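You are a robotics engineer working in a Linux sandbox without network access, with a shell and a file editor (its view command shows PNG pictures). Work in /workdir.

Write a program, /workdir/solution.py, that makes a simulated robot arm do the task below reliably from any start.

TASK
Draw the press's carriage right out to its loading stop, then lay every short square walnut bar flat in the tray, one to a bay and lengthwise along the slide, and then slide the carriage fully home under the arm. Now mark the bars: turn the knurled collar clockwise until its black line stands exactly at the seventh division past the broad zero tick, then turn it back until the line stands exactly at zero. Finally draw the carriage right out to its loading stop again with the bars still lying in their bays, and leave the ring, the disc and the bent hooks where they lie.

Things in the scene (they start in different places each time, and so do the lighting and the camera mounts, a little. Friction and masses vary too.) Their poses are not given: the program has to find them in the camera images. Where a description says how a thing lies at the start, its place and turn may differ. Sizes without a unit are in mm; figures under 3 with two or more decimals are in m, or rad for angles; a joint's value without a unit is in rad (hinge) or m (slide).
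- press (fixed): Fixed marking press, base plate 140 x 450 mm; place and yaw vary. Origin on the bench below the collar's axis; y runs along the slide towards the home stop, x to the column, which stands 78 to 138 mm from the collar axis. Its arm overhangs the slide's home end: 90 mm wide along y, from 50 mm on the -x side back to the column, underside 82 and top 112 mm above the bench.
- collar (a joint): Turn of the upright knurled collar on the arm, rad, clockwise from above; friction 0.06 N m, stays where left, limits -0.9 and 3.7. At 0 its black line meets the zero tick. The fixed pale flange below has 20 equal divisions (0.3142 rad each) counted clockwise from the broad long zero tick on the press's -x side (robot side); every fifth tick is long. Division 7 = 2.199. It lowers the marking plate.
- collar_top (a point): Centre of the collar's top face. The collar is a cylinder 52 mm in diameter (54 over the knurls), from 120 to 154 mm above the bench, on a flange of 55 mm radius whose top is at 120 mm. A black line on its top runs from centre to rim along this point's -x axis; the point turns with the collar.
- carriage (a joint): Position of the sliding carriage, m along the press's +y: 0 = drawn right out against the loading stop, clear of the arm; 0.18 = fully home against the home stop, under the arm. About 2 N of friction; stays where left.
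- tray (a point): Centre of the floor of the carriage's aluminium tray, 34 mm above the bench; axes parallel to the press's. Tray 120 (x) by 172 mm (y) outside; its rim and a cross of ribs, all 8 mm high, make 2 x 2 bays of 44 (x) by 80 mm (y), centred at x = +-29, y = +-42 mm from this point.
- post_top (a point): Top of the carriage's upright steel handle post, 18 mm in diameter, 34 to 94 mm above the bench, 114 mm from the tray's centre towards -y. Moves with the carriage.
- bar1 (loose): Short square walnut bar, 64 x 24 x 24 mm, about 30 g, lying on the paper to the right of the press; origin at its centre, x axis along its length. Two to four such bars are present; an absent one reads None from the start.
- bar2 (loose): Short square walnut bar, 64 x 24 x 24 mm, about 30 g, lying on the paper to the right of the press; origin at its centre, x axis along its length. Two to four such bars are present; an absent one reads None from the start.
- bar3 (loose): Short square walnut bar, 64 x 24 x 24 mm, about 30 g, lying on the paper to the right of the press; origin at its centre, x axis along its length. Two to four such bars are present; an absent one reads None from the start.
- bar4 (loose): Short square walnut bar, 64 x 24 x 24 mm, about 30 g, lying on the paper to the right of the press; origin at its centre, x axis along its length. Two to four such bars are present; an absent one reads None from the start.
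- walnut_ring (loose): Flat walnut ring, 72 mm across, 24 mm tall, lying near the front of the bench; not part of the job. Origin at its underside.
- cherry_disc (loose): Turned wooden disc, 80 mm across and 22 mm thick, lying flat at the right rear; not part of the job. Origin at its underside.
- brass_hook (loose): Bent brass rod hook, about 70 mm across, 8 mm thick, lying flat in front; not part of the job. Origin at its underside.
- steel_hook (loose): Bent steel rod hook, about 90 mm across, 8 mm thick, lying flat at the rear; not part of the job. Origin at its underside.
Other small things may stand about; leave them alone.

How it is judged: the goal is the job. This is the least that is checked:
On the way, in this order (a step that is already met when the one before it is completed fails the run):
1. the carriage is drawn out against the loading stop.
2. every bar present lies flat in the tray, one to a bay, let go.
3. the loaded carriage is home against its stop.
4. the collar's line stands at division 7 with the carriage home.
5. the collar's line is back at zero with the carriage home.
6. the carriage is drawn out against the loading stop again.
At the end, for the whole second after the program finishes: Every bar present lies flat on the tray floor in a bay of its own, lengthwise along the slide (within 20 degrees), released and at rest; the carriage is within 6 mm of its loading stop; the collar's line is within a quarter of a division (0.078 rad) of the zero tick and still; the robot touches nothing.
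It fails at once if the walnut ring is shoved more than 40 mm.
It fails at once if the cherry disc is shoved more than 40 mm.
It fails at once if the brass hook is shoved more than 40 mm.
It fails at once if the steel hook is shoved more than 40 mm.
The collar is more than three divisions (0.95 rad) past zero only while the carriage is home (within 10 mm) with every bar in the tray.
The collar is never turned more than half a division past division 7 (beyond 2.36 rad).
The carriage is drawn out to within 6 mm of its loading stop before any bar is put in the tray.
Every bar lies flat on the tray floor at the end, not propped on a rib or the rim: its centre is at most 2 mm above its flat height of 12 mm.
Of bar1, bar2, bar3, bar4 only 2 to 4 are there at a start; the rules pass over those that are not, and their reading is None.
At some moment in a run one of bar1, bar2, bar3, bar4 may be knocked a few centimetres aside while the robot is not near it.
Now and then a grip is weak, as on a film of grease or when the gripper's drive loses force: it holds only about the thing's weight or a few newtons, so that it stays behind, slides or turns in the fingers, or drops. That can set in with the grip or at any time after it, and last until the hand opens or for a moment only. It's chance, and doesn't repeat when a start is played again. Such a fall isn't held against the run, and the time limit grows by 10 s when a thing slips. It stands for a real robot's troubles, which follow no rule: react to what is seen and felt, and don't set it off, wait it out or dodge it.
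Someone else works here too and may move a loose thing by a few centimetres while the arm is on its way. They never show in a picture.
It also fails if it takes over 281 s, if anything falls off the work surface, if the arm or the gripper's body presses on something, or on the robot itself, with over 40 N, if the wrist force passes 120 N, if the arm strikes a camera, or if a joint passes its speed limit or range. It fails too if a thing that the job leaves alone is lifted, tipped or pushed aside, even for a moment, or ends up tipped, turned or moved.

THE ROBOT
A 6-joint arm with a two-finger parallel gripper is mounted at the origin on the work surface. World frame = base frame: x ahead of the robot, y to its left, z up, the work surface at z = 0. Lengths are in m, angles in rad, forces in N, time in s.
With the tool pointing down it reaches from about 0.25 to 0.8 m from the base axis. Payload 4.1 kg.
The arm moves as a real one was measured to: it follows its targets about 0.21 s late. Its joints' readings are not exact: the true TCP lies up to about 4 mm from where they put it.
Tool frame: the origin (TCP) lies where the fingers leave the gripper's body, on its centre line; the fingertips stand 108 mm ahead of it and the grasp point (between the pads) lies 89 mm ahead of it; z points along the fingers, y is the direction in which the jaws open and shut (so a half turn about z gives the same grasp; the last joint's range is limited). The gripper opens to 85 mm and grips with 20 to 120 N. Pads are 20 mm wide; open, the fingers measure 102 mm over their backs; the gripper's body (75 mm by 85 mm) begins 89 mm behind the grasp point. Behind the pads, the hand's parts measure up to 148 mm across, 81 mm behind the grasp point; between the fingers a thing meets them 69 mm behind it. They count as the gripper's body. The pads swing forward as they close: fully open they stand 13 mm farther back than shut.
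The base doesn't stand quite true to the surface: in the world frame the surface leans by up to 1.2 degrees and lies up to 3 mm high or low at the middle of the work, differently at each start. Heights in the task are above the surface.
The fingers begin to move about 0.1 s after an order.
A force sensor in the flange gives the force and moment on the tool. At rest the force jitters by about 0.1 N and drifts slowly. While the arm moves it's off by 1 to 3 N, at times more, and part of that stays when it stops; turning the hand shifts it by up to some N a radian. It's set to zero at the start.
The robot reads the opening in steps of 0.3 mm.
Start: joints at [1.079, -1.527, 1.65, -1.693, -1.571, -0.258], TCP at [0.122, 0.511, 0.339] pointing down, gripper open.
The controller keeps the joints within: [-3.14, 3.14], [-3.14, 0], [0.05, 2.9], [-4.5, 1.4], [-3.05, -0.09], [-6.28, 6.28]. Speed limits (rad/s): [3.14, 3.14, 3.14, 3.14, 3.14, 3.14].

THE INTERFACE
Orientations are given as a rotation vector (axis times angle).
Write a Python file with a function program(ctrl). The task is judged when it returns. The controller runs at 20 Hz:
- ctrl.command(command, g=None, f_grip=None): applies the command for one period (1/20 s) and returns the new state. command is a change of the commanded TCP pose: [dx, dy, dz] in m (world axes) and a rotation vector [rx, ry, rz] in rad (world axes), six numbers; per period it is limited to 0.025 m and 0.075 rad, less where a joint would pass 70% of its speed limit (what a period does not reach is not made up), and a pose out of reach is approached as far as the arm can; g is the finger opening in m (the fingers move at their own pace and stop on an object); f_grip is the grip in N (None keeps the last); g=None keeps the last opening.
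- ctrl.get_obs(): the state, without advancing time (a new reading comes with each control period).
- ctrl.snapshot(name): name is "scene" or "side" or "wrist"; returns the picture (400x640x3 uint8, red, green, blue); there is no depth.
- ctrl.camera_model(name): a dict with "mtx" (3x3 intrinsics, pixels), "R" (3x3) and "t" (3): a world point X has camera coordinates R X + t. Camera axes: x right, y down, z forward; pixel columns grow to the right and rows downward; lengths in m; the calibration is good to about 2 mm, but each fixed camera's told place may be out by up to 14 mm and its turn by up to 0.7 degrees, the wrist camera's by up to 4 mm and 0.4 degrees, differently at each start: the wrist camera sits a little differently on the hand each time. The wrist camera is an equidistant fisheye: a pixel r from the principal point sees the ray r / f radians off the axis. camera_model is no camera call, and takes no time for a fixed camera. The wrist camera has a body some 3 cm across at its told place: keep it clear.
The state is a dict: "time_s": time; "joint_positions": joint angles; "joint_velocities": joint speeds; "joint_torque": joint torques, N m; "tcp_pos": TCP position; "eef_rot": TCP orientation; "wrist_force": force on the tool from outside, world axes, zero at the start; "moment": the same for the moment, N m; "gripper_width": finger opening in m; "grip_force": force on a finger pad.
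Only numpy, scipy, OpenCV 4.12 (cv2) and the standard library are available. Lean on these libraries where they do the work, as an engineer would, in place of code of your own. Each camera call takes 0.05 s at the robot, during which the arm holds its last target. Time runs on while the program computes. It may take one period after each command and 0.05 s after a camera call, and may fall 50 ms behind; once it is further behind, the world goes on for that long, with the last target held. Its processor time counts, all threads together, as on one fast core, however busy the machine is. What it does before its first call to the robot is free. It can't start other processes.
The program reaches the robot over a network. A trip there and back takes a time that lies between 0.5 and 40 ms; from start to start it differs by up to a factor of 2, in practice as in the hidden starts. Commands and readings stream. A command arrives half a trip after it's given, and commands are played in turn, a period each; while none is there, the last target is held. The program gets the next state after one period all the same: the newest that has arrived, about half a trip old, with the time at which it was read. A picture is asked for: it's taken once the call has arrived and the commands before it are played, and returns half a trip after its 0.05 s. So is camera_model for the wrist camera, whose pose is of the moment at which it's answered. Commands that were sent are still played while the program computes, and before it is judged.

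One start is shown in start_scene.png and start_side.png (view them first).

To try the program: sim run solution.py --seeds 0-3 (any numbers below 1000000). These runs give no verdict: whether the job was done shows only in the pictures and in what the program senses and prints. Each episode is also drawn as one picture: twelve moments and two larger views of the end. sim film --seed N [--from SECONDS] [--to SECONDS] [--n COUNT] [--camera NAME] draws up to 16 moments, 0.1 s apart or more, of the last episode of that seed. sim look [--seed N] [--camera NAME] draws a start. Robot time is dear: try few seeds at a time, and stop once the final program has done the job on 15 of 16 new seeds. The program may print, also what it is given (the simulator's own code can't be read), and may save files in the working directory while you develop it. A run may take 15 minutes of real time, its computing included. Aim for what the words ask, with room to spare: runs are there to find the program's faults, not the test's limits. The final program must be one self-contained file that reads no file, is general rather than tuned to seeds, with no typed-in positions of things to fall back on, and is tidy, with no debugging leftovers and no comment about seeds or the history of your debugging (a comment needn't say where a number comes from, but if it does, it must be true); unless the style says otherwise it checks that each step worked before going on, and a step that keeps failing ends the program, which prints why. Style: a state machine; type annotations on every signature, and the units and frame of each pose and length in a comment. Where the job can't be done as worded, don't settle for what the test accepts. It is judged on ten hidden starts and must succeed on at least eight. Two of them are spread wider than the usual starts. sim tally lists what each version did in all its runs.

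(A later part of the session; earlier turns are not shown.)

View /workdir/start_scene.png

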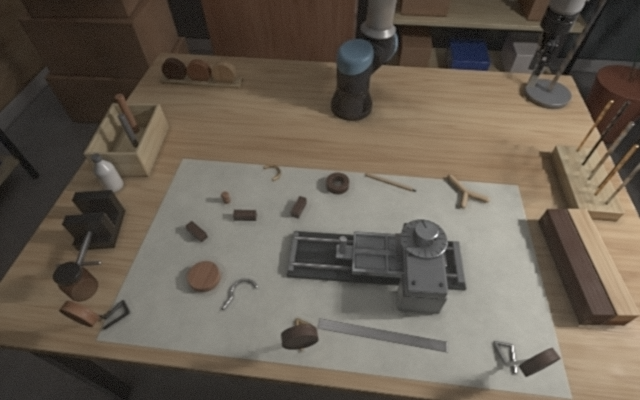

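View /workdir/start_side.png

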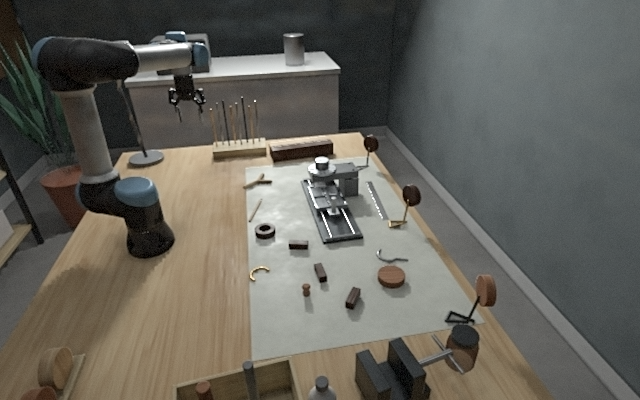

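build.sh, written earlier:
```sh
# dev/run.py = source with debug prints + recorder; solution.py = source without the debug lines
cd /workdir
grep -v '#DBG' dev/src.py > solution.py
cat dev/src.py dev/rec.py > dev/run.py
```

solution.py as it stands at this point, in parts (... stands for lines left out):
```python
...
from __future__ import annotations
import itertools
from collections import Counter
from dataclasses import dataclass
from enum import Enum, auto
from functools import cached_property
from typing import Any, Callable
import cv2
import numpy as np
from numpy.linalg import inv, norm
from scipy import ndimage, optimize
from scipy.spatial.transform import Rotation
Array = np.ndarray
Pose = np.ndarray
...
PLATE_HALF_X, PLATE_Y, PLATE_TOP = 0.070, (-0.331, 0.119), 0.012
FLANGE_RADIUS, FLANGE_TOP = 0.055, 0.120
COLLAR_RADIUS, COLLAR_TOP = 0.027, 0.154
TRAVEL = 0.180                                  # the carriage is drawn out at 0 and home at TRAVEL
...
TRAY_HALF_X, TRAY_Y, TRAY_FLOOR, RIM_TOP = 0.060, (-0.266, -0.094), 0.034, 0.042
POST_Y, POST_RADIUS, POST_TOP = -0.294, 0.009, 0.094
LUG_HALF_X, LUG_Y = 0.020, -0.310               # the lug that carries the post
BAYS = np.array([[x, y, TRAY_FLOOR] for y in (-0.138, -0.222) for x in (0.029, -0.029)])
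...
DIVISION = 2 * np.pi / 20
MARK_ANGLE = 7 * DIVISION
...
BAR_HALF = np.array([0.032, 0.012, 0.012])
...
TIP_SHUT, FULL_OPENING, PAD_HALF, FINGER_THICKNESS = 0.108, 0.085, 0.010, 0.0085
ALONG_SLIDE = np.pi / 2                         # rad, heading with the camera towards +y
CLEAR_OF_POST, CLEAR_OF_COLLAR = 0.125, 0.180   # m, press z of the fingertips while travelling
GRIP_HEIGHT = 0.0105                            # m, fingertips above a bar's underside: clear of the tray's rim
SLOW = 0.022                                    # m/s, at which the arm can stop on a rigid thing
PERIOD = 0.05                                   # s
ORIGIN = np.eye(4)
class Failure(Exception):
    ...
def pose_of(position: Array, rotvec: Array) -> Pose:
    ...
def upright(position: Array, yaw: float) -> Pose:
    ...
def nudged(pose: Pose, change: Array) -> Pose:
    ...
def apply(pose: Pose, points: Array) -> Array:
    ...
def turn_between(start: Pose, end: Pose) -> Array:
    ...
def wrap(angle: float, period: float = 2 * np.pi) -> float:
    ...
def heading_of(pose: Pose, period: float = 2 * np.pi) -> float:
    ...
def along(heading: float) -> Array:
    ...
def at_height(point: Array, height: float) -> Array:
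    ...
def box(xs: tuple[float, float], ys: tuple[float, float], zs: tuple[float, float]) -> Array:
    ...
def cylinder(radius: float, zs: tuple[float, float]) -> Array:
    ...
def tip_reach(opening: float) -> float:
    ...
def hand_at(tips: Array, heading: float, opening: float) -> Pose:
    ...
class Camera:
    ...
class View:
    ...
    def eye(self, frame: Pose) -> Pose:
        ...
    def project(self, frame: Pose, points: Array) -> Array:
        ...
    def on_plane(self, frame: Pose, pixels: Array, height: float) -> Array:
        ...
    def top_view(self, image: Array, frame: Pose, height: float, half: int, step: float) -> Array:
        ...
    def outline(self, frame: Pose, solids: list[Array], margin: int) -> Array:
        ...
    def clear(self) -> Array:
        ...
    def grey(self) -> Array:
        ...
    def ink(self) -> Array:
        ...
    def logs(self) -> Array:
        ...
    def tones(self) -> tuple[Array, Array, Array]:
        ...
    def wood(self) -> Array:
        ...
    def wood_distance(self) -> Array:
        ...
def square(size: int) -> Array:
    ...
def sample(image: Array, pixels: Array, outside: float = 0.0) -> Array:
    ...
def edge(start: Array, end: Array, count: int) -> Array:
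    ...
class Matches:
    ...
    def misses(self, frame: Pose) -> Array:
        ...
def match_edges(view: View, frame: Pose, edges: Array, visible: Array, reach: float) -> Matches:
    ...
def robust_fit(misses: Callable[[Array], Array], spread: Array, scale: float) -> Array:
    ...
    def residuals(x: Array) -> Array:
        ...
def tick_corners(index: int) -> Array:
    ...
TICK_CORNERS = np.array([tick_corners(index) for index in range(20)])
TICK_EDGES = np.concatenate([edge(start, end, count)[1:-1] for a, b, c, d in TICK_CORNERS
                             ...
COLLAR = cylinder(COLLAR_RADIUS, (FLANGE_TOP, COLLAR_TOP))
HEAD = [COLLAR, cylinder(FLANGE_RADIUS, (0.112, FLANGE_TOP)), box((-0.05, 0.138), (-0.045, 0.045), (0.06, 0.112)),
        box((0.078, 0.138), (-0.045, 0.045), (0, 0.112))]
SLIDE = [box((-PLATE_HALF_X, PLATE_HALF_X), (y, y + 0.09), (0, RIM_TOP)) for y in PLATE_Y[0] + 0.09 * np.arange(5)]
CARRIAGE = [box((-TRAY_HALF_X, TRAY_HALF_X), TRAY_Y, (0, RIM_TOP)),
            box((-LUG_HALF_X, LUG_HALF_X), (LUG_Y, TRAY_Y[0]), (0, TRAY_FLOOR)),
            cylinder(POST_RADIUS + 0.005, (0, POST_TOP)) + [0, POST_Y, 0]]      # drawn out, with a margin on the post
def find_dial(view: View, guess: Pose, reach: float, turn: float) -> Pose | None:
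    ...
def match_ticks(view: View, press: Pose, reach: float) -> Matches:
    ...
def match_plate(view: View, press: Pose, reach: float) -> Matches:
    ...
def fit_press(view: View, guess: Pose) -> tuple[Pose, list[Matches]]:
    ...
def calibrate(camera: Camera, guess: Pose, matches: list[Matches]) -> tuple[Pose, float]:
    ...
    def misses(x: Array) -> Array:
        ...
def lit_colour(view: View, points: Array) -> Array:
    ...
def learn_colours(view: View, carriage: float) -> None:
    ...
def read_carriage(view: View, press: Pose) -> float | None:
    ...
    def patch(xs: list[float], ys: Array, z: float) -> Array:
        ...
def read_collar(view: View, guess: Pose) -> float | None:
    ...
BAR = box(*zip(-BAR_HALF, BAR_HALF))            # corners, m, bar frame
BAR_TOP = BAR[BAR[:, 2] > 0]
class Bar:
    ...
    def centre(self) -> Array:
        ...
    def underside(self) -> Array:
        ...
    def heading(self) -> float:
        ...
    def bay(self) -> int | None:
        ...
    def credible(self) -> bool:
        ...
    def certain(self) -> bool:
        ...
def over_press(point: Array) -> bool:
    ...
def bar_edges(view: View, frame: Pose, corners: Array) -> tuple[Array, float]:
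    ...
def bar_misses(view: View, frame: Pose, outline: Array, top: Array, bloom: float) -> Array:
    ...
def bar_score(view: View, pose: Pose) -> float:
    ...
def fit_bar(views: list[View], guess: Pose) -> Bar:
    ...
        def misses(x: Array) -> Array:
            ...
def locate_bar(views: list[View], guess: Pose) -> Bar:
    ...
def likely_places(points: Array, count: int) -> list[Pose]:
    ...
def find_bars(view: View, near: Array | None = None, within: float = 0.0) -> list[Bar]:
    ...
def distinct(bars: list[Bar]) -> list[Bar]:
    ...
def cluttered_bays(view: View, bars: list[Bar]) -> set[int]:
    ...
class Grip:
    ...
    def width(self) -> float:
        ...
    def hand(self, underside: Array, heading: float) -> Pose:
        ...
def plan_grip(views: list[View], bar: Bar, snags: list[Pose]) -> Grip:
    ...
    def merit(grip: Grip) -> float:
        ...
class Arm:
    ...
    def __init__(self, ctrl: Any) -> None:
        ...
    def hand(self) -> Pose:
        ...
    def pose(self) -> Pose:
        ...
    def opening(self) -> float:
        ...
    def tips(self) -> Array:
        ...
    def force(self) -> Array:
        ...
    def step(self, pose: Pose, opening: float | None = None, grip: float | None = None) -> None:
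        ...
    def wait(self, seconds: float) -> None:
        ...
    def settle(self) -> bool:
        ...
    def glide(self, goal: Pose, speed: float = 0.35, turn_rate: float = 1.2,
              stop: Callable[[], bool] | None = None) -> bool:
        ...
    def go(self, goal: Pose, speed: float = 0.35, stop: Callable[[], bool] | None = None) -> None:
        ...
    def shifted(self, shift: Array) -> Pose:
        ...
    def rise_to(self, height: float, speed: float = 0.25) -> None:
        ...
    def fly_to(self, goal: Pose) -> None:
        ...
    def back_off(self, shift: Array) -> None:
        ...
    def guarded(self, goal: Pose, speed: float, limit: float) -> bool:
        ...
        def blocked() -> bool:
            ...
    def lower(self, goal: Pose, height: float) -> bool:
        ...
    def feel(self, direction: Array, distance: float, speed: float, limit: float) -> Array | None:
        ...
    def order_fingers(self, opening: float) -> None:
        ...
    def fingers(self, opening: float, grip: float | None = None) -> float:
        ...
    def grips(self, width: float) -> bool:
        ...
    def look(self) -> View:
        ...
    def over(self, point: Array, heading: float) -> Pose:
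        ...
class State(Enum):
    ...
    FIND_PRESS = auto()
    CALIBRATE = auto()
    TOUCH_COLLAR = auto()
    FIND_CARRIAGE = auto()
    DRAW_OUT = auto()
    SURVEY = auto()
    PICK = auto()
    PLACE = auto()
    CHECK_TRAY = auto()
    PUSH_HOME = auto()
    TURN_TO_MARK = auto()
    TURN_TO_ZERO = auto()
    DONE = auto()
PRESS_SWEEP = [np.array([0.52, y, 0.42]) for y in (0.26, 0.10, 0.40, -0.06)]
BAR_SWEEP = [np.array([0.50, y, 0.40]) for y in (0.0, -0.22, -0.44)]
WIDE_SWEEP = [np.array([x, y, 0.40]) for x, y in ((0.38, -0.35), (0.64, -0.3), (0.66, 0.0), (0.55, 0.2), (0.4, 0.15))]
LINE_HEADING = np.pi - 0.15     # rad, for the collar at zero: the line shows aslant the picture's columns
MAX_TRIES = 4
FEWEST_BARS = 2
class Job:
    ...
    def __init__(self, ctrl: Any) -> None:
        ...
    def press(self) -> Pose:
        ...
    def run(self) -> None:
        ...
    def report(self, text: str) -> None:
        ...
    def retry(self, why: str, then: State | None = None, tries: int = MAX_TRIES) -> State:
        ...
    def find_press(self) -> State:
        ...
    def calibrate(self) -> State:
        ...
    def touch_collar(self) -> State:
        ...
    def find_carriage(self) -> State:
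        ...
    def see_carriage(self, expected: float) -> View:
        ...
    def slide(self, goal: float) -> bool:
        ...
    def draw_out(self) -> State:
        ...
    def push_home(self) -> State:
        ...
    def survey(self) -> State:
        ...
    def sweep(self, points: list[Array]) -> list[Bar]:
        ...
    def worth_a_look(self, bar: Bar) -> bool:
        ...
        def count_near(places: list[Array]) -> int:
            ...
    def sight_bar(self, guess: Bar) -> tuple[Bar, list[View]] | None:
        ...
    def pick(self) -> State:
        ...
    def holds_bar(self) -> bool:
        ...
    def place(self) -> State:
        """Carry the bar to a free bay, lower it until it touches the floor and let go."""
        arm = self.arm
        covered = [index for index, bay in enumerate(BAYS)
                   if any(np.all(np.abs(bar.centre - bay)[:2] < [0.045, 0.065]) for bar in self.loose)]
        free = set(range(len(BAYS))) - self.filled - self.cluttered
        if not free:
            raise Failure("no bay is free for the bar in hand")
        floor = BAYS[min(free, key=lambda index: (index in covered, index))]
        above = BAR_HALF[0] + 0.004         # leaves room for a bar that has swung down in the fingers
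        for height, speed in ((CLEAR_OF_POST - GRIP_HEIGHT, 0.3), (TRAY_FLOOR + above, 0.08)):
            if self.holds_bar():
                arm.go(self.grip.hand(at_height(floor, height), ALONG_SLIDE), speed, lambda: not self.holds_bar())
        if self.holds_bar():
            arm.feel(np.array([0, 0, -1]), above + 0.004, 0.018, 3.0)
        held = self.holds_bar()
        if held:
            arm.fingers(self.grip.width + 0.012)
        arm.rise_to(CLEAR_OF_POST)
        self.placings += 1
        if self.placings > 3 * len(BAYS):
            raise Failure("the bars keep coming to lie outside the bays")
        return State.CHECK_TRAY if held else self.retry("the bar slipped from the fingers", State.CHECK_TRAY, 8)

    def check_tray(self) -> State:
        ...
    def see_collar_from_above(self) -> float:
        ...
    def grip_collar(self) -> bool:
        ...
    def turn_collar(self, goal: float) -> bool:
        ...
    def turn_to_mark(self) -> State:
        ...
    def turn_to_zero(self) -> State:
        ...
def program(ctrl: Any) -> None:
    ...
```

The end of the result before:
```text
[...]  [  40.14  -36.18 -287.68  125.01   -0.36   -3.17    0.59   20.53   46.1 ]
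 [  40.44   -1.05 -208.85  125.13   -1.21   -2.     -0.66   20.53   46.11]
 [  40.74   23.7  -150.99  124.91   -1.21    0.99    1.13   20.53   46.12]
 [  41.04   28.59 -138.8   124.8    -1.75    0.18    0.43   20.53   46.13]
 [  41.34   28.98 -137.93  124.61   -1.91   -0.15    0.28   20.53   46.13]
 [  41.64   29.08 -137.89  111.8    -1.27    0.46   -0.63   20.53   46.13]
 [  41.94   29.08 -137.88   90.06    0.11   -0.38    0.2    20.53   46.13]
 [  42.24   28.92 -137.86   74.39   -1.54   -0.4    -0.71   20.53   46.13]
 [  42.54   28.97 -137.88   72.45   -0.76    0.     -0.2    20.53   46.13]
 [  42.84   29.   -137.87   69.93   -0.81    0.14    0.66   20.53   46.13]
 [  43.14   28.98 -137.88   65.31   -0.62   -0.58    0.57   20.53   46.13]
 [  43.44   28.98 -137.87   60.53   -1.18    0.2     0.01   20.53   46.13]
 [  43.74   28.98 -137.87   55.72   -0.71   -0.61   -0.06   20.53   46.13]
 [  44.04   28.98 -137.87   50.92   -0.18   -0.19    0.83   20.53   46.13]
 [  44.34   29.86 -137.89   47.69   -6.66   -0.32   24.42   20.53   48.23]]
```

```bash
cd /workdir; sed -i 's/above + 0.004, 0.018, 3.0)/above + 0.003, 0.018, 3.0)/' dev/src.py; sh dev/build.sh; awk 'length>120{print FILENAME": "FNR}' solution.py; wc -l solution.py; sed -n '/^# -* the arm/,$p' solution.py
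```

```bash
cd /workdir; sed -n '/^class View/,/^def square/p;/^# -* seeing the bars/,/^def likely/p' solution.py; python3 - <<'E'
import ast,re
s=open('/workdir/solution.py').read(); t=ast.parse(s)
for n in ast.walk(t):
    if isinstance(n,ast.FunctionDef):
        if n.returns is None or any(a.annotation is None and a.arg!='self' for a in n.args.args): print('unannotated',n.name)
        if len(re.findall(r'\b'+n.name+r'\b',s))<2: print('unused',n.name)
for n in set(re.findall(r'\b[A-Z_]{3,}\b',s)):
    if len(re.findall(r'\b'+n+r'\b',s))<2: print('once',n)
E
```

```text
solution.py: 548
1274 solution.py
# ---------------------------------------------------------------- the arm

class Arm:
    """Motion, grip and wrist pictures. Poses and points are in `frame`, whose pose is in the world."""

    def __init__(self, ctrl: Any) -> None:
        self.ctrl = ctrl
        self.state = ctrl.get_obs()
        self.frame: Pose = ORIGIN
        self.target: Pose = self.hand       # the commanded tool pose in the world, m
        model = ctrl.camera_model("wrist")
        to_camera = np.r_[np.c_[model["R"], model["t"]], [[0, 0, 0, 1]]]
        self.camera = Camera(np.array(model["mtx"], float), inv(self.hand) @ inv(to_camera),
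                             np.zeros(3), np.zeros(3))

    @property
    def hand(self) -> Pose:
        """The tool as measured, in the world."""
        return pose_of(self.state["tcp_pos"], self.state["eef_rot"])

    @property
    def pose(self) -> Pose:
        """The tool as commanded, in `frame`."""
        return inv(self.frame) @ self.target

    @property
    def opening(self) -> float:
        """Measured opening, m."""
        return float(self.state["gripper_width"])

    @property
    def tips(self) -> Array:
        """Measured point between the fingertips, m, in `frame`."""
        return apply(inv(self.frame) @ self.hand, np.array([0, 0, tip_reach(self.opening)]))

    @property
    def force(self) -> Array:
        """Force on the tool, N, in the axes of `frame`."""
        return self.state["wrist_force"] @ self.frame[:3, :3]

    def step(self, pose: Pose, opening: float | None = None, grip: float | None = None) -> None:
        """Command `pose` (in `frame`), and an opening (m) and grip (N) if given, for one period."""
        target = self.frame @ pose
        change = np.r_[target[:3, 3] - self.target[:3, 3], turn_between(self.target, target)]
        self.state = self.ctrl.command(change, opening, grip)
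        self.target = target

    def wait(self, seconds: float) -> None:
        """Hold the target."""
        for _ in range(round(seconds / PERIOD)):
            self.step(self.pose)

    def settle(self) -> bool:
        """Wait for the arm to reach its target; says whether it did."""
        for _ in range(20):
            if (norm(self.hand[:3, 3] - self.target[:3, 3]) < 0.0003
                    and norm(turn_between(self.hand, self.target)) < 0.0015):
                return True
            self.step(self.pose)
        return False

    def glide(self, goal: Pose, speed: float = 0.35, turn_rate: float = 1.2,
              stop: Callable[[], bool] | None = None) -> bool:
        """Command a smooth straight move to `goal`, at up to `speed` (m/s) and `turn_rate` (rad/s).

        Says whether the move ran its course without `stop` coming true.
        """
        start = self.pose
        shift, spin = goal[:3, 3] - start[:3, 3], heading_of(goal) - heading_of(start)
        tilt = turn_between(upright(np.zeros(3), spin) @ start, goal)
        cruise = max(norm(shift) / speed, abs(spin) / turn_rate, PERIOD)
        ramp = min(0.15 + norm(shift) / cruise + 0.1 * abs(spin) / cruise, cruise + 0.15)
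        rates = np.convolve(np.ones(int(np.ceil(cruise / PERIOD))), np.hanning(int(ramp / PERIOD) + 2)[1:-1])
        for share in np.cumsum(rates) / rates.sum():
            pose = pose_of(np.zeros(3), share * tilt) @ upright(np.zeros(3), share * spin) @ start
            pose[:3, 3] = start[:3, 3] + share * shift
            self.step(pose)
            if stop and stop():
                return False
        return True

    def go(self, goal: Pose, speed: float = 0.35, stop: Callable[[], bool] | None = None) -> None:
        """Move through free space to `goal`, as far as the arm reaches or until `stop`, and come to rest."""
        for _ in range(2):
            self.glide(goal, speed, stop=stop)
            if self.settle():
                return
            self.target = self.hand

    def shifted(self, shift: Array) -> Pose:
        """The commanded pose moved by `shift` (m, in `frame`)."""
        return upright(shift, 0) @ self.pose

    def rise_to(self, height: float, speed: float = 0.25) -> None:
        """Raise the fingertips to at least `height` (m, in `frame`)."""
        short = height + tip_reach(self.opening) - self.pose[2, 3]
        if short > 0.001:
            self.glide(self.shifted(np.array([0, 0, short])), speed)

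    def fly_to(self, goal: Pose) -> None:
        """Go to `goal` (press frame) over the top of the press and come to rest."""
        start = self.pose
        path = np.linspace(start[:2, 3], goal[:2, 3], 20)
        by_head = np.any(np.all(np.abs(path - [0.04, 0]) < [0.17, 0.10], axis=1))
        safe = (CLEAR_OF_COLLAR if by_head else CLEAR_OF_POST) + tip_reach(self.opening)
        self.rise_to(safe - tip_reach(self.opening))
        if goal[2, 3] < safe - 0.001:
            self.glide(upright(np.array([0, 0, safe - goal[2, 3]]), 0) @ goal)
            self.wait(0.15)
        self.go(goal)

    def back_off(self, shift: Array) -> None:
        """Stop pressing: put the target `shift` (m, in `frame`) from where the tool is."""
        pose = self.pose
        wanted = (inv(self.frame) @ self.hand)[:3, 3] + shift - pose[:3, 3]
        self.step(self.shifted(wanted * min(1.0, 0.02 / (norm(wanted) + 1e-9))))

    def guarded(self, goal: Pose, speed: float, limit: float) -> bool:
        """Move to `goal` at `speed` (m/s), but back off from a force over `limit` (N); says whether it arrived."""
        rest, way = self.force, goal[:3, 3] - self.pose[:3, 3]

        def blocked() -> bool:
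            return bool(norm(self.force - rest) > limit)

        arrived = self.glide(goal, speed, stop=blocked)
        for _ in range(6):
            if not arrived:
                break
            self.step(self.pose)
            arrived = not blocked()
        if not arrived:
            self.back_off(-0.002 * way / (norm(way) + 1e-9))
        return arrived

    def lower(self, goal: Pose, height: float) -> bool:
        """Go down to `goal`, slowly once the fingertips are below `height` (m); says whether nothing was in the way."""
        above = upright(np.array([0, 0, height + tip_reach(self.opening) - goal[2, 3]]), 0) @ goal
        if above[2, 3] < self.pose[2, 3]:
            self.glide(above, 0.15)
        self.settle()
        return self.guarded(goal, SLOW, 8.0)

    def feel(self, direction: Array, distance: float, speed: float, limit: float) -> Array | None:
        """Creep up to `distance` (m) along `direction` at `speed` (m/s) until `limit` (N) resists.

        Gives the fingertips' place (m, in `frame`) at the touch, or None if nothing was met.
        """
        rest = self.force
        for count in range(round(distance / speed / PERIOD) + 5):
            self.step(self.shifted(direction * speed * PERIOD * (count * speed * PERIOD < distance)))
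            if (rest - self.force) @ direction > limit:
                touch = self.tips
                self.back_off(-0.0003 * direction)
                return touch
        return None

    def order_fingers(self, opening: float) -> None:
        """Set the fingers moving to `opening` (m)."""
        self.step(self.pose, opening)

    def fingers(self, opening: float, grip: float | None = None) -> float:
        """Move the fingers to `opening` (m) with `grip` (N) and give the opening at which they stop."""
        history = []
        for _ in range(50):
            self.step(self.pose, opening, grip)
            history.append(self.opening)
            if len(history) > 6 and np.ptp(history[-4:]) < 0.0005:
                break
        return self.opening

    def grips(self, width: float) -> bool:
        """Whether the fingers have stopped on something `width` (m) wide, given that the pads yield."""
        return width - 0.008 < self.opening < width + 0.004

    def look(self) -> View:
        """A wrist picture from where the arm rests."""
        rgb = self.ctrl.snapshot("wrist")
        self.state = self.ctrl.get_obs()
        return View(self.camera, rgb, self.hand, self.opening, self.frame)

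    def over(self, point: Array, heading: float) -> Pose:
        """Tool pose with its TCP at the height of `point` (m) and the camera straight above it, in `frame`."""
        pose = hand_at(np.zeros(3), heading, 0)
        pose[:3, 3] = point - at_height(pose[:3, :3] @ self.camera.mount[:3, 3], 0)
        return pose


# ---------------------------------------------------------------- the job

class State(Enum):
    """The steps of the job."""
    FIND_PRESS = auto()
    CALIBRATE = auto()
    TOUCH_COLLAR = auto()
    FIND_CARRIAGE = auto()
    DRAW_OUT = auto()
    SURVEY = auto()
    PICK = auto()
    PLACE = auto()
    CHECK_TRAY = auto()
    PUSH_HOME = auto()
    TURN_TO_MARK = auto()
    TURN_TO_ZERO = auto()
    DONE = auto()


# Viewpoints that sweep the arm's reach: m, world frame, with the TCP at the height given.
PRESS_SWEEP = [np.array([0.52, y, 0.42]) for y in (0.26, 0.10, 0.40, -0.06)]
BAR_SWEEP = [np.array([0.50, y, 0.40]) for y in (0.0, -0.22, -0.44)]
WIDE_SWEEP = [np.array([x, y, 0.40]) for x, y in ((0.38, -0.35), (0.64, -0.3), (0.66, 0.0), (0.55, 0.2), (0.4, 0.15))]
LINE_HEADING = np.pi - 0.15     # rad, for the collar at zero: the line shows aslant the picture's columns
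MAX_TRIES = 4
FEWEST_BARS = 2


class Job:
    """The state machine. Each step checks its result and gives the next state."""

    def __init__(self, ctrl: Any) -> None:
        self.arm = Arm(ctrl)
        self.faults: Counter[State] = Counter()
        self.state = State.FIND_PRESS
        self.matches: list[Matches] = []    # edges of the press as seen so far
        self.carriage = 0.0                 # m from the loading stop
        self.loose: list[Bar] = []          # bars known to lie outside the bays
        self.filled: set[int] = set()       # bays with a bar in them
        self.cluttered: set[int] = set()    # bays that show wood not made out as a bar
        self.false_hits: list[Array] = []   # m, press frame: places where a close look found no bar
        self.snags: list[Pose] = []         # m, press frame: tool poses at which a grip failed
        self.bar_count = 0                  # the most bars that were in the bays and the hand at one time
        self.placings = 0
        self.bench_clear = False
        self.grip = Grip(False, 0.0, FULL_OPENING)      # on the bar in hand
        self.holding_collar = False
        self.marked = False

    @property
    def press(self) -> Pose:
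        """The press in the world."""
        return self.arm.frame

    def run(self) -> None:
        """Run the steps until the job is done."""
        steps = {State.FIND_PRESS: self.find_press, State.CALIBRATE: self.calibrate,
                 State.TOUCH_COLLAR: self.touch_collar, State.FIND_CARRIAGE: self.find_carriage,
                 State.DRAW_OUT: self.draw_out, State.SURVEY: self.survey, State.PICK: self.pick,
                 State.PLACE: self.place, State.CHECK_TRAY: self.check_tray, State.PUSH_HOME: self.push_home,
                 State.TURN_TO_MARK: self.turn_to_mark, State.TURN_TO_ZERO: self.turn_to_zero}
        while self.state is not State.DONE:
            self.state = steps[self.state]()

    def report(self, text: str) -> None:
        """Print what the present step found."""
        print(f"{self.arm.state['time_s']:5.1f} s {self.state.name}: {text}")

    def retry(self, why: str, then: State | None = None, tries: int = MAX_TRIES) -> State:
        """Count a fault of the present step; gives the state to go on with, or gives up."""
        self.faults[self.state] += 1
        if self.faults[self.state] >= tries:
            raise Failure(f"{why}, at fault {tries} of this step")
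        self.report(why)
        return then or self.state

    # -- finding the press

    def find_press(self) -> State:
        """Sweep the bench until the dial shows."""
        for point in PRESS_SWEEP:
            self.arm.go(self.arm.over(point, ALONG_SLIDE))
            view = self.arm.look()
            guess = find_dial(view, upright(at_height(point, 0), 0), 0.28, 0.7)
            if guess is not None:
                self.arm.frame, self.matches = fit_press(view, guess)
                return State.CALIBRATE
        return self.retry("the press's dial is not in sight", tries=2)

    def calibrate(self) -> State:
        """Look at the dial with the hand turned three ways, to fit the press and the camera's mount together."""
        arm, matches = self.arm, list(self.matches)
        for point, heading in (((-0.01, -0.15, 0.36), 0.2), ((0, 0, 0.29), ALONG_SLIDE), ((0, -0.05, 0.31), np.pi)):
            arm.go(arm.over(np.array(point), heading))
            view = arm.look()
            guess = find_dial(view, self.press, 0.02, 0.035)
            if guess is None:
                return self.retry("the dial was lost from sight", tries=3)
            matches += fit_press(view, guess)[1]
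        arm.frame, miss = calibrate(arm.camera, self.press, matches)
        if miss > 0.6:
            return self.retry(f"the pictures of the press disagree by {miss:.1f} pixels", tries=3)
        self.matches = matches
        return State.TOUCH_COLLAR

    def touch_collar(self) -> State:
        """Touch the collar's top, which fixes the press's height and the camera's place along the tool."""
        arm = self.arm
        arm.order_fingers(0.0)
        arm.glide(hand_at(np.array([0, 0, CLEAR_OF_COLLAR]), ALONG_SLIDE, 0))
        arm.go(hand_at(np.array([0, 0, COLLAR_TOP + 0.013]), ALONG_SLIDE, 0), 0.08)
        touch = arm.feel(np.array([0, 0, -1]), 0.021, 0.008, 3.0)
        arm.rise_to(CLEAR_OF_COLLAR + 0.015)
        arm.order_fingers(FULL_OPENING)
        if touch is None:
            return self.retry("the collar's top was not where it was seen", State.CALIBRATE, 2)
        error = touch[2] - COLLAR_TOP
        arm.frame = self.press @ upright(np.array([0, 0, error]), 0)
        arm.camera.mount = upright(np.array([0, 0, -error]), 0) @ arm.camera.mount
        return State.FIND_CARRIAGE

    def find_carriage(self) -> State:
        """Look down on the slide, which shows the carriage and sharpens the fit of the press's turn and lean."""
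        arm = self.arm
        view = self.see_carriage(0.0)
        arm.frame, miss = calibrate(arm.camera, self.press, self.matches + [match_plate(view, self.press, 4)])
        learn_colours(self.see_carriage(0.0), self.carriage)
        self.report(f"press at {self.press[:2, 3].round(3)} m, fitted to {miss:.2f} pixels")
        return State.DRAW_OUT

    # -- the carriage

    def see_carriage(self, expected: float) -> View:
        """Measure the carriage's position from above, looking first where it is `expected` (m)."""
        for position in (expected, TRAVEL / 2, 0.0, TRAVEL):
            self.arm.fly_to(self.arm.over(np.array([0, -0.175 + 0.3 * position, 0.30]), ALONG_SLIDE))
            view = self.arm.look()
            found = read_carriage(view, self.press)
            if found is not None:
                self.carriage = found
                return view
        raise Failure("the carriage cannot be made out")

    def slide(self, goal: float) -> bool:
        """Move the carriage by its post against the stop at `goal` (m); says whether it is seen there."""
        arm, opening = self.arm, 0.05
        post = np.array([0, POST_Y + self.carriage, POST_TOP - 0.024])
        way = np.array([0, 1.0 if goal > TRAVEL / 2 else -1.0, 0])
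        arm.order_fingers(opening)
        arm.fly_to(hand_at(at_height(post, CLEAR_OF_POST), ALONG_SLIDE, opening))
        if arm.lower(hand_at(post, ALONG_SLIDE, opening), POST_TOP + 0.006) and arm.fingers(0.0, 30.0) > POST_RADIUS:
            run = abs(goal - self.carriage) - 0.004
            if run <= 0 or arm.guarded(arm.shifted(run * way), 0.07, 25.0):
                arm.feel(way, 0.010, 0.006, 6.0)
                arm.wait(0.2)
        arm.fingers(opening)
        arm.rise_to(CLEAR_OF_POST)
        arm.order_fingers(FULL_OPENING)
        self.see_carriage(goal)
        self.report(f"carriage at {1000 * self.carriage:.1f} mm")
        return abs(self.carriage - goal) < 0.0025

    def draw_out(self) -> State:
        """Draw the carriage out against its loading stop."""
        if not self.slide(0.0):
            return self.retry("the carriage is not at its loading stop", tries=6)
        return State.CHECK_TRAY if self.bar_count else State.SURVEY

    def push_home(self) -> State:
        """Slide the loaded carriage home."""
        if not self.slide(TRAVEL):
            return self.retry("the carriage is not home")
        return State.TURN_TO_MARK

    # -- the bars

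    def survey(self) -> State:
        """Look over the bench for bars outside the tray, more widely if one has gone missing."""
        self.arm.order_fingers(FULL_OPENING)
        wanted = max(self.bar_count, FEWEST_BARS) - len(self.filled)
        seen = self.sweep(BAR_SWEEP)
        if sum(bar.certain or over_press(bar.centre) for bar in seen) < wanted:
            seen = distinct(seen + self.sweep(WIDE_SWEEP))
        certain = sum(bar.certain for bar in seen)
        self.loose = seen[:max(certain, wanted)]
        self.report(f"loose bars: {len(self.loose)}")
        if self.loose:
            return State.PICK
        if wanted > 0:
            self.false_hits.clear()
            return self.retry("a bar is missing", State.CHECK_TRAY, 3)
        self.bench_clear = True
        return State.CHECK_TRAY

    def sweep(self, points: list[Array]) -> list[Bar]:
        """The bars outside the filled bays that are seen from `points` (m, world), nearer end first."""
        arm, found = self.arm, []
        points = [apply(inv(self.press), point) for point in points]
        if norm(points[-1] - arm.tips) < norm(points[0] - arm.tips):
            points.reverse()
        for point in points:
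            arm.fly_to(arm.over(point, ALONG_SLIDE))
            found += find_bars(arm.look())
        return [bar for bar in distinct(found) if self.worth_a_look(bar)]

    def worth_a_look(self, bar: Bar) -> bool:
        """Whether a sighting is within reach, outside the filled bays and not twice disproved from close by."""
        def count_near(places: list[Array]) -> int:
            return sum(norm((bar.centre - place)[:2]) < 0.025 for place in places)

        in_bay = count_near([BAYS[index] for index in self.filled]) > 0
        return 0.25 < norm(apply(self.press, bar.centre)[:2]) < 0.85 and not in_bay and count_near(self.false_hits) < 2

    def sight_bar(self, guess: Bar) -> tuple[Bar, list[View]] | None:
        """Look at a bar from straight above and again with the open hand poised over it."""
        arm = self.arm
        arm.order_fingers(FULL_OPENING)
        for _ in range(3):
            arm.fly_to(arm.over(at_height(guess.centre, 0.265), guess.heading))
            first = arm.look()
            seen = [bar for bar in find_bars(first, guess.centre, 0.15) if self.worth_a_look(bar)]
            if not seen:
                return None
            guess = min(seen, key=lambda bar: norm(bar.centre - guess.centre))
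            by_post = norm(guess.centre[:2] - [0, POST_Y]) < 0.15 or over_press(guess.centre)
            poised = hand_at(at_height(guess.centre, CLEAR_OF_POST if by_post else 0.075), guess.heading, FULL_OPENING)
            if norm((poised - arm.pose)[:2, 3]) > 0.1 or abs(heading_of(poised) - heading_of(arm.pose)) > 0.5:
                arm.fly_to(poised)
            else:
                arm.go(poised)
            views = [first, arm.look()]
            bar = locate_bar(views, guess.pose)
            if bar.credible and (over_press(bar.centre) or norm(bar.centre - guess.centre) < 0.005):
                return bar, views
        return None

    def pick(self) -> State:
        """Grip a loose bar and lift it."""
        arm, tries = self.arm, 10
        self.bench_clear = False
        self.loose.sort(key=lambda bar: (not over_press(bar.centre), norm(bar.centre - BAYS.mean(axis=0))))
        guess = self.loose.pop(0)
        sighting = self.sight_bar(guess)
        if sighting is None:
            self.false_hits.append(guess.centre)
            return self.retry("no bar to be seen from close by", State.PICK if self.loose else State.CHECK_TRAY, tries)
        bar, views = sighting
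        self.loose = [other for other in self.loose if norm((other.centre - bar.centre)[:2]) > 0.02]
        self.grip = plan_grip(views, bar, self.snags)
        hand, top = self.grip.hand(bar.underside, bar.heading), bar.centre[2] + BAR_HALF[2]
        arm.go(upright(np.array([0, 0, arm.pose[2, 3] - hand[2, 3]]), 0) @ hand)
        arm.fingers(self.grip.opening)
        if not arm.lower(hand, max(top + 0.012, RIM_TOP + 0.008)):
            arm.settle()
        if arm.tips[2] < top - 0.002:
            arm.fingers(0.0, 30.0)
        if not self.holds_bar():
            self.snags.append(hand)
            arm.fingers(self.grip.opening)
            arm.rise_to(CLEAR_OF_POST)
            self.loose.append(bar)
            return self.retry("the fingers did not close on the bar", tries=tries)
        self.bar_count = max(self.bar_count, len(self.filled) + 1)
        arm.rise_to(CLEAR_OF_POST, 0.15)
        return State.PLACE

    def holds_bar(self) -> bool:
        """Whether the fingers stand as far apart as the bar holds them."""
        return self.arm.grips(self.grip.width)

    def place(self) -> State:
        """Carry the bar to a free bay, lower it until it touches the floor and let go."""
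        arm = self.arm
        covered = [index for index, bay in enumerate(BAYS)
                   if any(np.all(np.abs(bar.centre - bay)[:2] < [0.045, 0.065]) for bar in self.loose)]
        free = set(range(len(BAYS))) - self.filled - self.cluttered
        if not free:
            raise Failure("no bay is free for the bar in hand")
        floor = BAYS[min(free, key=lambda index: (index in covered, index))]
        above = BAR_HALF[0] + 0.004         # leaves room for a bar that has swung down in the fingers
        for height, speed in ((CLEAR_OF_POST - GRIP_HEIGHT, 0.3), (TRAY_FLOOR + above, 0.08)):
            if self.holds_bar():
                arm.go(self.grip.hand(at_height(floor, height), ALONG_SLIDE), speed, lambda: not self.holds_bar())
        if self.holds_bar():
            arm.feel(np.array([0, 0, -1]), above + 0.003, 0.018, 3.0)
        held = self.holds_bar()
        if held:
            arm.fingers(self.grip.width + 0.012)
        arm.rise_to(CLEAR_OF_POST)
        self.placings += 1
        if self.placings > 3 * len(BAYS):
            raise Failure("the bars keep coming to lie outside the bays")
        return State.CHECK_TRAY if held else self.retry("the bar slipped from the fingers", State.CHECK_TRAY, 8)

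    def check_tray(self) -> State:
        """See which bays are filled and what is left to do."""
        self.arm.order_fingers(FULL_OPENING)
        view = self.see_carriage(0.0)
        bars = find_bars(view, BAYS.mean(axis=0), 0.2)
        self.filled = {bar.bay for bar in bars} - {None}
        self.cluttered = cluttered_bays(view, bars)
        astray = [bar for bar in bars if (bar.certain or over_press(bar.centre)) and self.worth_a_look(bar)]
        self.loose = distinct(astray + [bar for bar in self.loose if not over_press(bar.centre)])
        self.bar_count = max(self.bar_count, len(self.filled))
        self.report(f"bays filled: {len(self.filled)}")
        if self.carriage > 0.003:
            return self.retry("the carriage has moved off its stop", State.DRAW_OUT)
        if len(self.filled) < len(BAYS):
            if self.loose:
                return State.PICK
            if len(self.filled) < self.bar_count or not (self.bench_clear or self.marked):
                return State.SURVEY
        return State.DONE if self.marked else State.PUSH_HOME

    # -- the collar

    def see_collar_from_above(self) -> float:
        """Let go of the collar, if it is held, and read its angle (rad) from above."""
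        arm = self.arm
        if self.holding_collar:
            arm.fingers(FULL_OPENING)
            self.holding_collar = False
        for heading in (heading_of(arm.pose), 2.5, 1.2):
            arm.fly_to(arm.over(np.array([0, 0, CLEAR_OF_COLLAR + TIP_SHUT]), heading))
            angle = read_collar(arm.look(), self.press)
            if angle is not None:
                return angle
        raise Failure("the collar's line cannot be read")

    def grip_collar(self) -> bool:
        """Grip the collar with the camera on the side of its line; says whether that worked."""
        arm = self.arm
        heading = LINE_HEADING - self.see_collar_from_above()
        arm.go(hand_at(np.array([0, 0, CLEAR_OF_COLLAR]), heading, FULL_OPENING))
        if arm.lower(hand_at(np.array([0, 0, FLANGE_TOP + 0.009]), heading, 2 * COLLAR_RADIUS), COLLAR_TOP + 0.003):
            self.holding_collar = True
            arm.fingers(0.0, 25.0)
            return arm.grips(2 * COLLAR_RADIUS)
        return False

    def turn_collar(self, goal: float) -> bool:
        """Turn the line to `goal` (rad), reading it on the way; says whether it stands there.

        The hand never turns further than the line has left to go, so a slip cannot cause an overshoot.
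        """
        arm = self.arm
        if not self.holding_collar and not self.grip_collar():
            return False
        for _ in range(8):
            angle = read_collar(arm.look(), self.press)
            if angle is None or abs(LINE_HEADING - heading_of(arm.pose) - angle) > 0.25:
                return False
            left = goal - angle
            if abs(left) < 0.01:
                self.report(f"line at division {angle / DIVISION:.2f}")
                return True
            turn = left if abs(left) < 0.2 else np.sign(left) * min(abs(left) - 0.1, 1.1)
            arm.glide(upright(np.zeros(3), -turn) @ arm.pose, turn_rate=0.8)
            arm.settle()
        return False

    def turn_to_mark(self) -> State:
        """Turn the collar to the seventh division."""
        if not self.turn_collar(MARK_ANGLE):
            self.see_collar_from_above()
            return self.retry("the collar did not follow the hand to the mark", tries=5)
        self.arm.wait(1.0)
        return State.TURN_TO_ZERO

    def turn_to_zero(self) -> State:
        """Turn the collar back to zero and see that it stays there once let go."""
        self.turn_collar(0.0)
        angle = self.see_collar_from_above()
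        if abs(angle) > 0.03:
            return self.retry(f"the line stands at division {angle / DIVISION:.2f}, not at zero", tries=5)
        self.marked = True
        return State.DRAW_OUT


def program(ctrl: Any) -> None:
    """Do the job, or print why it cannot be done."""
    job = Job(ctrl)
    try:
        job.run()
    except Failure as failure:
        job.report(f"giving up: {failure}")
    else:
        job.report("the bars are marked and the carriage is drawn out")
```

```text
class View:
    """One wrist picture. Each `frame` is the pose in the world of the frame that a method works in."""
    camera: Camera
    rgb: Array
    hand: Pose          # the tool in the world, m
    opening: float      # m
    press: Pose         # the press in the world, m, as far as it was known

    def eye(self, frame: Pose) -> Pose:
        """The camera in `frame`."""
        return inv(frame) @ self.hand @ self.camera.mount

    def project(self, frame: Pose, points: Array) -> Array:
        """Pixels of `points` (m, in `frame`)."""
        local = apply(inv(self.eye(frame)), points.reshape(-1, 3))
        rays = local[:, :2] / np.maximum(local[:, 2:], 1e-3)
        pixels = cv2.fisheye.distortPoints(rays[None], self.camera.matrix, np.zeros(4))
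        return pixels.reshape(*points.shape[:-1], 2)

    def on_plane(self, frame: Pose, pixels: Array, height: float) -> Array:
        """Where the rays of `pixels` meet the plane z = `height` (m, in `frame`)."""
        flat = cv2.fisheye.undistortPoints(np.array([pixels], float, order="C"), self.camera.matrix, np.zeros(4))[0]
        eye = self.eye(frame)
        rays = np.c_[flat, np.ones(len(flat))] @ eye[:3, :3].T
        return eye[:3, 3] + rays * (height - eye[2, 3]) / rays[:, 2:]

    def top_view(self, image: Array, frame: Pose, height: float, half: int, step: float) -> Array:
        """`image` resampled on the plane z = `height` (m, in `frame`).

        Columns run along x and rows along y, `step` (m) apart, with the origin at index `half`.
        """
        to_camera = inv(self.eye(frame))[:3]
        rays = np.c_[to_camera[:, :2] * step, to_camera @ [-half * step, -half * step, height, 1]]
        maps = cv2.fisheye.initUndistortRectifyMap(self.camera.matrix, np.zeros(4), inv(rays), np.eye(3),
                                                   (2 * half + 1, 2 * half + 1), cv2.CV_32FC1)
        return cv2.remap(image, *maps, cv2.INTER_LINEAR)

    def outline(self, frame: Pose, solids: list[Array], margin: int) -> Array:
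        """Mask of convex `solids` (m, in `frame`), grown by `margin` pixels."""
        mask = np.zeros(self.rgb.shape[:2], np.uint8)
        for solid in solids:
            hull = cv2.convexHull(np.round(16 * self.project(frame, solid)).astype(np.int32))
            cv2.fillConvexPoly(mask, hull, 1, shift=4)
        return cv2.dilate(mask, square(2 * margin + 1))

    @cached_property
    def clear(self) -> Array:
        """Mask of the pixels that the gripper does not hide."""
        gap, tip = self.opening / 2, tip_reach(self.opening)
        finger = [box((-0.011, 0.011), (gap, gap + 0.008), (tip - 0.04, tip)),
                  box((-0.011, 0.011), (gap, gap + 0.015), (tip - 0.08, tip - 0.04)),
                  box((-0.03, 0.014), (0, 0.085), (-0.03, tip - 0.078))]
        return 1 - self.outline(self.hand, finger + [part * [1, -1, 1] for part in finger], 6)

    @cached_property
    def grey(self) -> Array:
        """Brightness."""
        return cv2.GaussianBlur(cv2.cvtColor(self.rgb, cv2.COLOR_RGB2GRAY).astype(np.float32), (0, 0), 0.7)

    @cached_property
    def ink(self) -> Array:
        """How much darker than their surroundings thin marks are, from 0 to 1."""
        ground = cv2.morphologyEx(self.grey, cv2.MORPH_CLOSE, square(15))
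        return (ground - self.grey) / (ground + 10) * self.clear

    @cached_property
    def logs(self) -> Array:
        """Log red, green and blue."""
        return np.log(cv2.GaussianBlur(self.rgb.astype(np.float32), (0, 0), 0.9) + 8)

    @cached_property
    def tones(self) -> tuple[Array, Array, Array]:
        """Log brightness, log red/green and log green/blue, each relative to the paper."""
        red, green, blue = cv2.split(self.logs - self.camera.paper)
        return green - np.percentile(green[::4, ::4], 85), red - green, green - blue

    @cached_property
    def wood(self) -> Array:
        """Mask of wooden things: warmer in colour than the paper or the press, or darker and redder than the bench."""
        light, red, yellow = self.tones
        metal = -np.diff(self.camera.metal - self.camera.paper) @ [1, 0.5]
        least = np.where(self.outline(self.press, SLIDE + HEAD, 0), 0.05 + max(metal, 0.0), 0.042)
        warmth = red + 0.5 * yellow
        warm = cv2.morphologyEx((warmth > least) * self.clear, cv2.MORPH_OPEN, square(3))
        wide = cv2.morphologyEx(warm, cv2.MORPH_OPEN, square(45))
        _, labels, stats, _ = cv2.connectedComponentsWithStats(warm)
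        large = [index for index in np.flatnonzero(stats[:, cv2.CC_STAT_AREA] > 12000) if index]
        bench = np.isin(labels, large)
        if np.any(bench & (wide > 0)):
            hue, bare = np.arctan2(yellow, red), bench & (wide > 0)
            unlike = (np.median(hue[bare]) - hue) / 0.25 + (np.median(light[bare]) - light) / 1.2
            warm[bench & (unlike < 1)] = 0
        fringe = (cv2.erode(warm, square(5)) == 0) & (warmth < 0.4 * cv2.dilate(warmth * warm, square(7)))
        warm[fringe] = 0        # colour bleeds past an edge, the more so the stronger it is
        return cv2.morphologyEx(cv2.morphologyEx(warm, cv2.MORPH_OPEN, square(3)), cv2.MORPH_CLOSE, square(3))

    @cached_property
    def wood_distance(self) -> Array:
        """Distance (pixels) from the boundary of the wood mask, negative inside it."""
        outside, inside = (cv2.distanceTransform(m, cv2.DIST_L2, 5) for m in (1 - self.wood, self.wood))
        return cv2.GaussianBlur(np.where(self.wood, 0.5 - inside, outside - 0.5), (0, 0), 0.8)


def square(size: int) -> Array:
# ---------------------------------------------------------------- seeing the bars

BAR = box(*zip(-BAR_HALF, BAR_HALF))            # corners, m, bar frame
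BAR_TOP = BAR[BAR[:, 2] > 0]


@dataclass
class Bar:
    """A bar as seen."""
    pose: Pose          # in the press frame, m
    score: float        # share of its outline that the pictures bear out

    @property
    def centre(self) -> Array:
        """Centre, m, press frame."""
        return self.pose[:3, 3]

    @property
    def underside(self) -> Array:
        """The point half a bar's height below the centre, m, press frame."""
        return self.centre - [0, 0, BAR_HALF[2]]

    @property
    def heading(self) -> float:
        """Direction of its length, 0 to pi rad, press frame."""
        return heading_of(self.pose, np.pi)

    @property
    def bay(self) -> int | None:
        """The bay in whose middle it lies, too far from the walls to be propped on one; carriage drawn out."""
        fits = np.all(np.abs(self.underside - BAYS) < [0.0035, 0.0045, 0.004], axis=1)
        straight = abs(self.heading - ALONG_SLIDE) < 0.1
        return int(fits.argmax()) if fits.any() and straight and self.score > 0.65 else None

    @property
    def credible(self) -> bool:
        """Whether this may be a bar; less is asked on the press, where no other wood lies."""
        return self.score > (0.5 if over_press(self.centre) else 0.72)

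    @property
    def certain(self) -> bool:
        """Whether its whole outline fits, as that of nothing else on the bench does."""
        return self.score > 0.88


def over_press(point: Array) -> bool:
    """Whether a bar centred at `point` (m, press frame) may rest on the press."""
    return abs(point[0]) < PLATE_HALF_X + 0.025 and PLATE_Y[0] - 0.025 < point[1] < PLATE_Y[1]


def bar_edges(view: View, frame: Pose, corners: Array) -> tuple[Array, float]:
    """Visible points (m, bar frame) on the outline of `corners` of a bar at `frame` (world), and their share."""
    ring = cv2.convexHull(view.project(frame, corners).astype(np.float32), returnPoints=False).ravel()
    points = np.concatenate([np.linspace(a, b, 8)[1:-1] for a, b in zip(corners[ring], corners[np.roll(ring, 1)])])
    around = view.project(frame, points)[:, None] + [[-2, -2], [-2, 2], [2, -2], [2, 2]]
    visible = sample(view.clear, around).min(axis=1) > 0.99
    return points[visible], float(visible.mean())


def bar_misses(view: View, frame: Pose, outline: Array, top: Array, bloom: float) -> Array:
    """Pixels by which the wood, less its `bloom`, spills over a bar's `outline` or falls short of its `top` face.

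    The sides may show or not: seen at a slant they mirror the paper and lose their colour.
    """
    distance = sample(view.wood_distance, view.project(frame, np.r_[outline, top])) + bloom
    return np.r_[np.minimum(distance[:len(outline)], 0), np.maximum(distance[len(outline):], 0)]


def bar_score(view: View, pose: Pose) -> float:
    """How well, from 0 to 1, a picture bears out a bar at `pose` (press frame)."""
    frame = view.press @ pose
    (outline, share), (top, top_share) = bar_edges(view, frame, BAR), bar_edges(view, frame, BAR_TOP)
    if min(share, top_share) < 0.8:
        return 0.0
    parts = np.split(np.abs(bar_misses(view, frame, outline, top, 0.0)) < 2.0, [len(outline)])
    inside = view.project(frame, np.r_[top * [0.7, 0.5, 1], top * [0.4, 0.1, 1]])
    light, around = (np.median(sample(view.tones[0], pixels)) for pixels in (inside, view.project(frame, 1.5 * outline)))
    if not over_press(pose[:3, 3]) and light > around - 0.1:
        return 0.0
    return float(parts[0].mean() * parts[1].mean() * sample(view.wood, inside).mean())


def fit_bar(views: list[View], guess: Pose) -> Bar:
    """Fit a bar to the wood in `views`, starting from `guess` (press frame)."""
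    if len(views) == 1:
        rise, lean = 0.0005, 0.002
    else:
        rise, lean = (0.01, 0.1) if over_press(guess[:3, 3]) else (0.001, 0.002)
    spread = np.r_[0.02, 0.02, rise, lean, lean, 0.5, [0.3] * len(views)]
    press, pose = views[0].press, guess
    for scale in (4.0, 1.0):
        edges = [[bar_edges(view, press @ pose, corners)[0] for corners in (BAR, BAR_TOP)] for view in views]
        if min(len(points) for pair in edges for points in pair) < 10:
            return Bar(pose, 0.0)

        def misses(x: Array) -> Array:
            frame = press @ nudged(pose, x)
            return np.concatenate([bar_misses(view, frame, *pair, bloom)
                                   for view, pair, bloom in zip(views, edges, x[6:])])

        pose = nudged(pose, robust_fit(misses, spread, scale))
    return Bar(pose, min(bar_score(view, pose) for view in views))


def locate_bar(views: list[View], guess: Pose) -> Bar:
    """Fit a bar from `guess` (press frame); by the press, try the heights that it may rest at as well."""
    best = fit_bar(views, guess)
    if over_press(guess[:3, 3]) and best.bay is None:
        pixel = views[0].project(views[0].press, guess[None, :3, 3])
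        for rest in (0.0, RIM_TOP, 2 * PLATE_TOP):
            if best.score < 0.95:
                centre = views[0].on_plane(views[0].press, pixel, rest + BAR_HALF[2])[0]
                best = max(best, fit_bar(views, upright(centre, heading_of(guess))), key=lambda bar: bar.score)
    return best


def likely_places(points: Array, count: int) -> list[Pose]:
unused program
once INTER_AREA
once INTER_LINEAR
```

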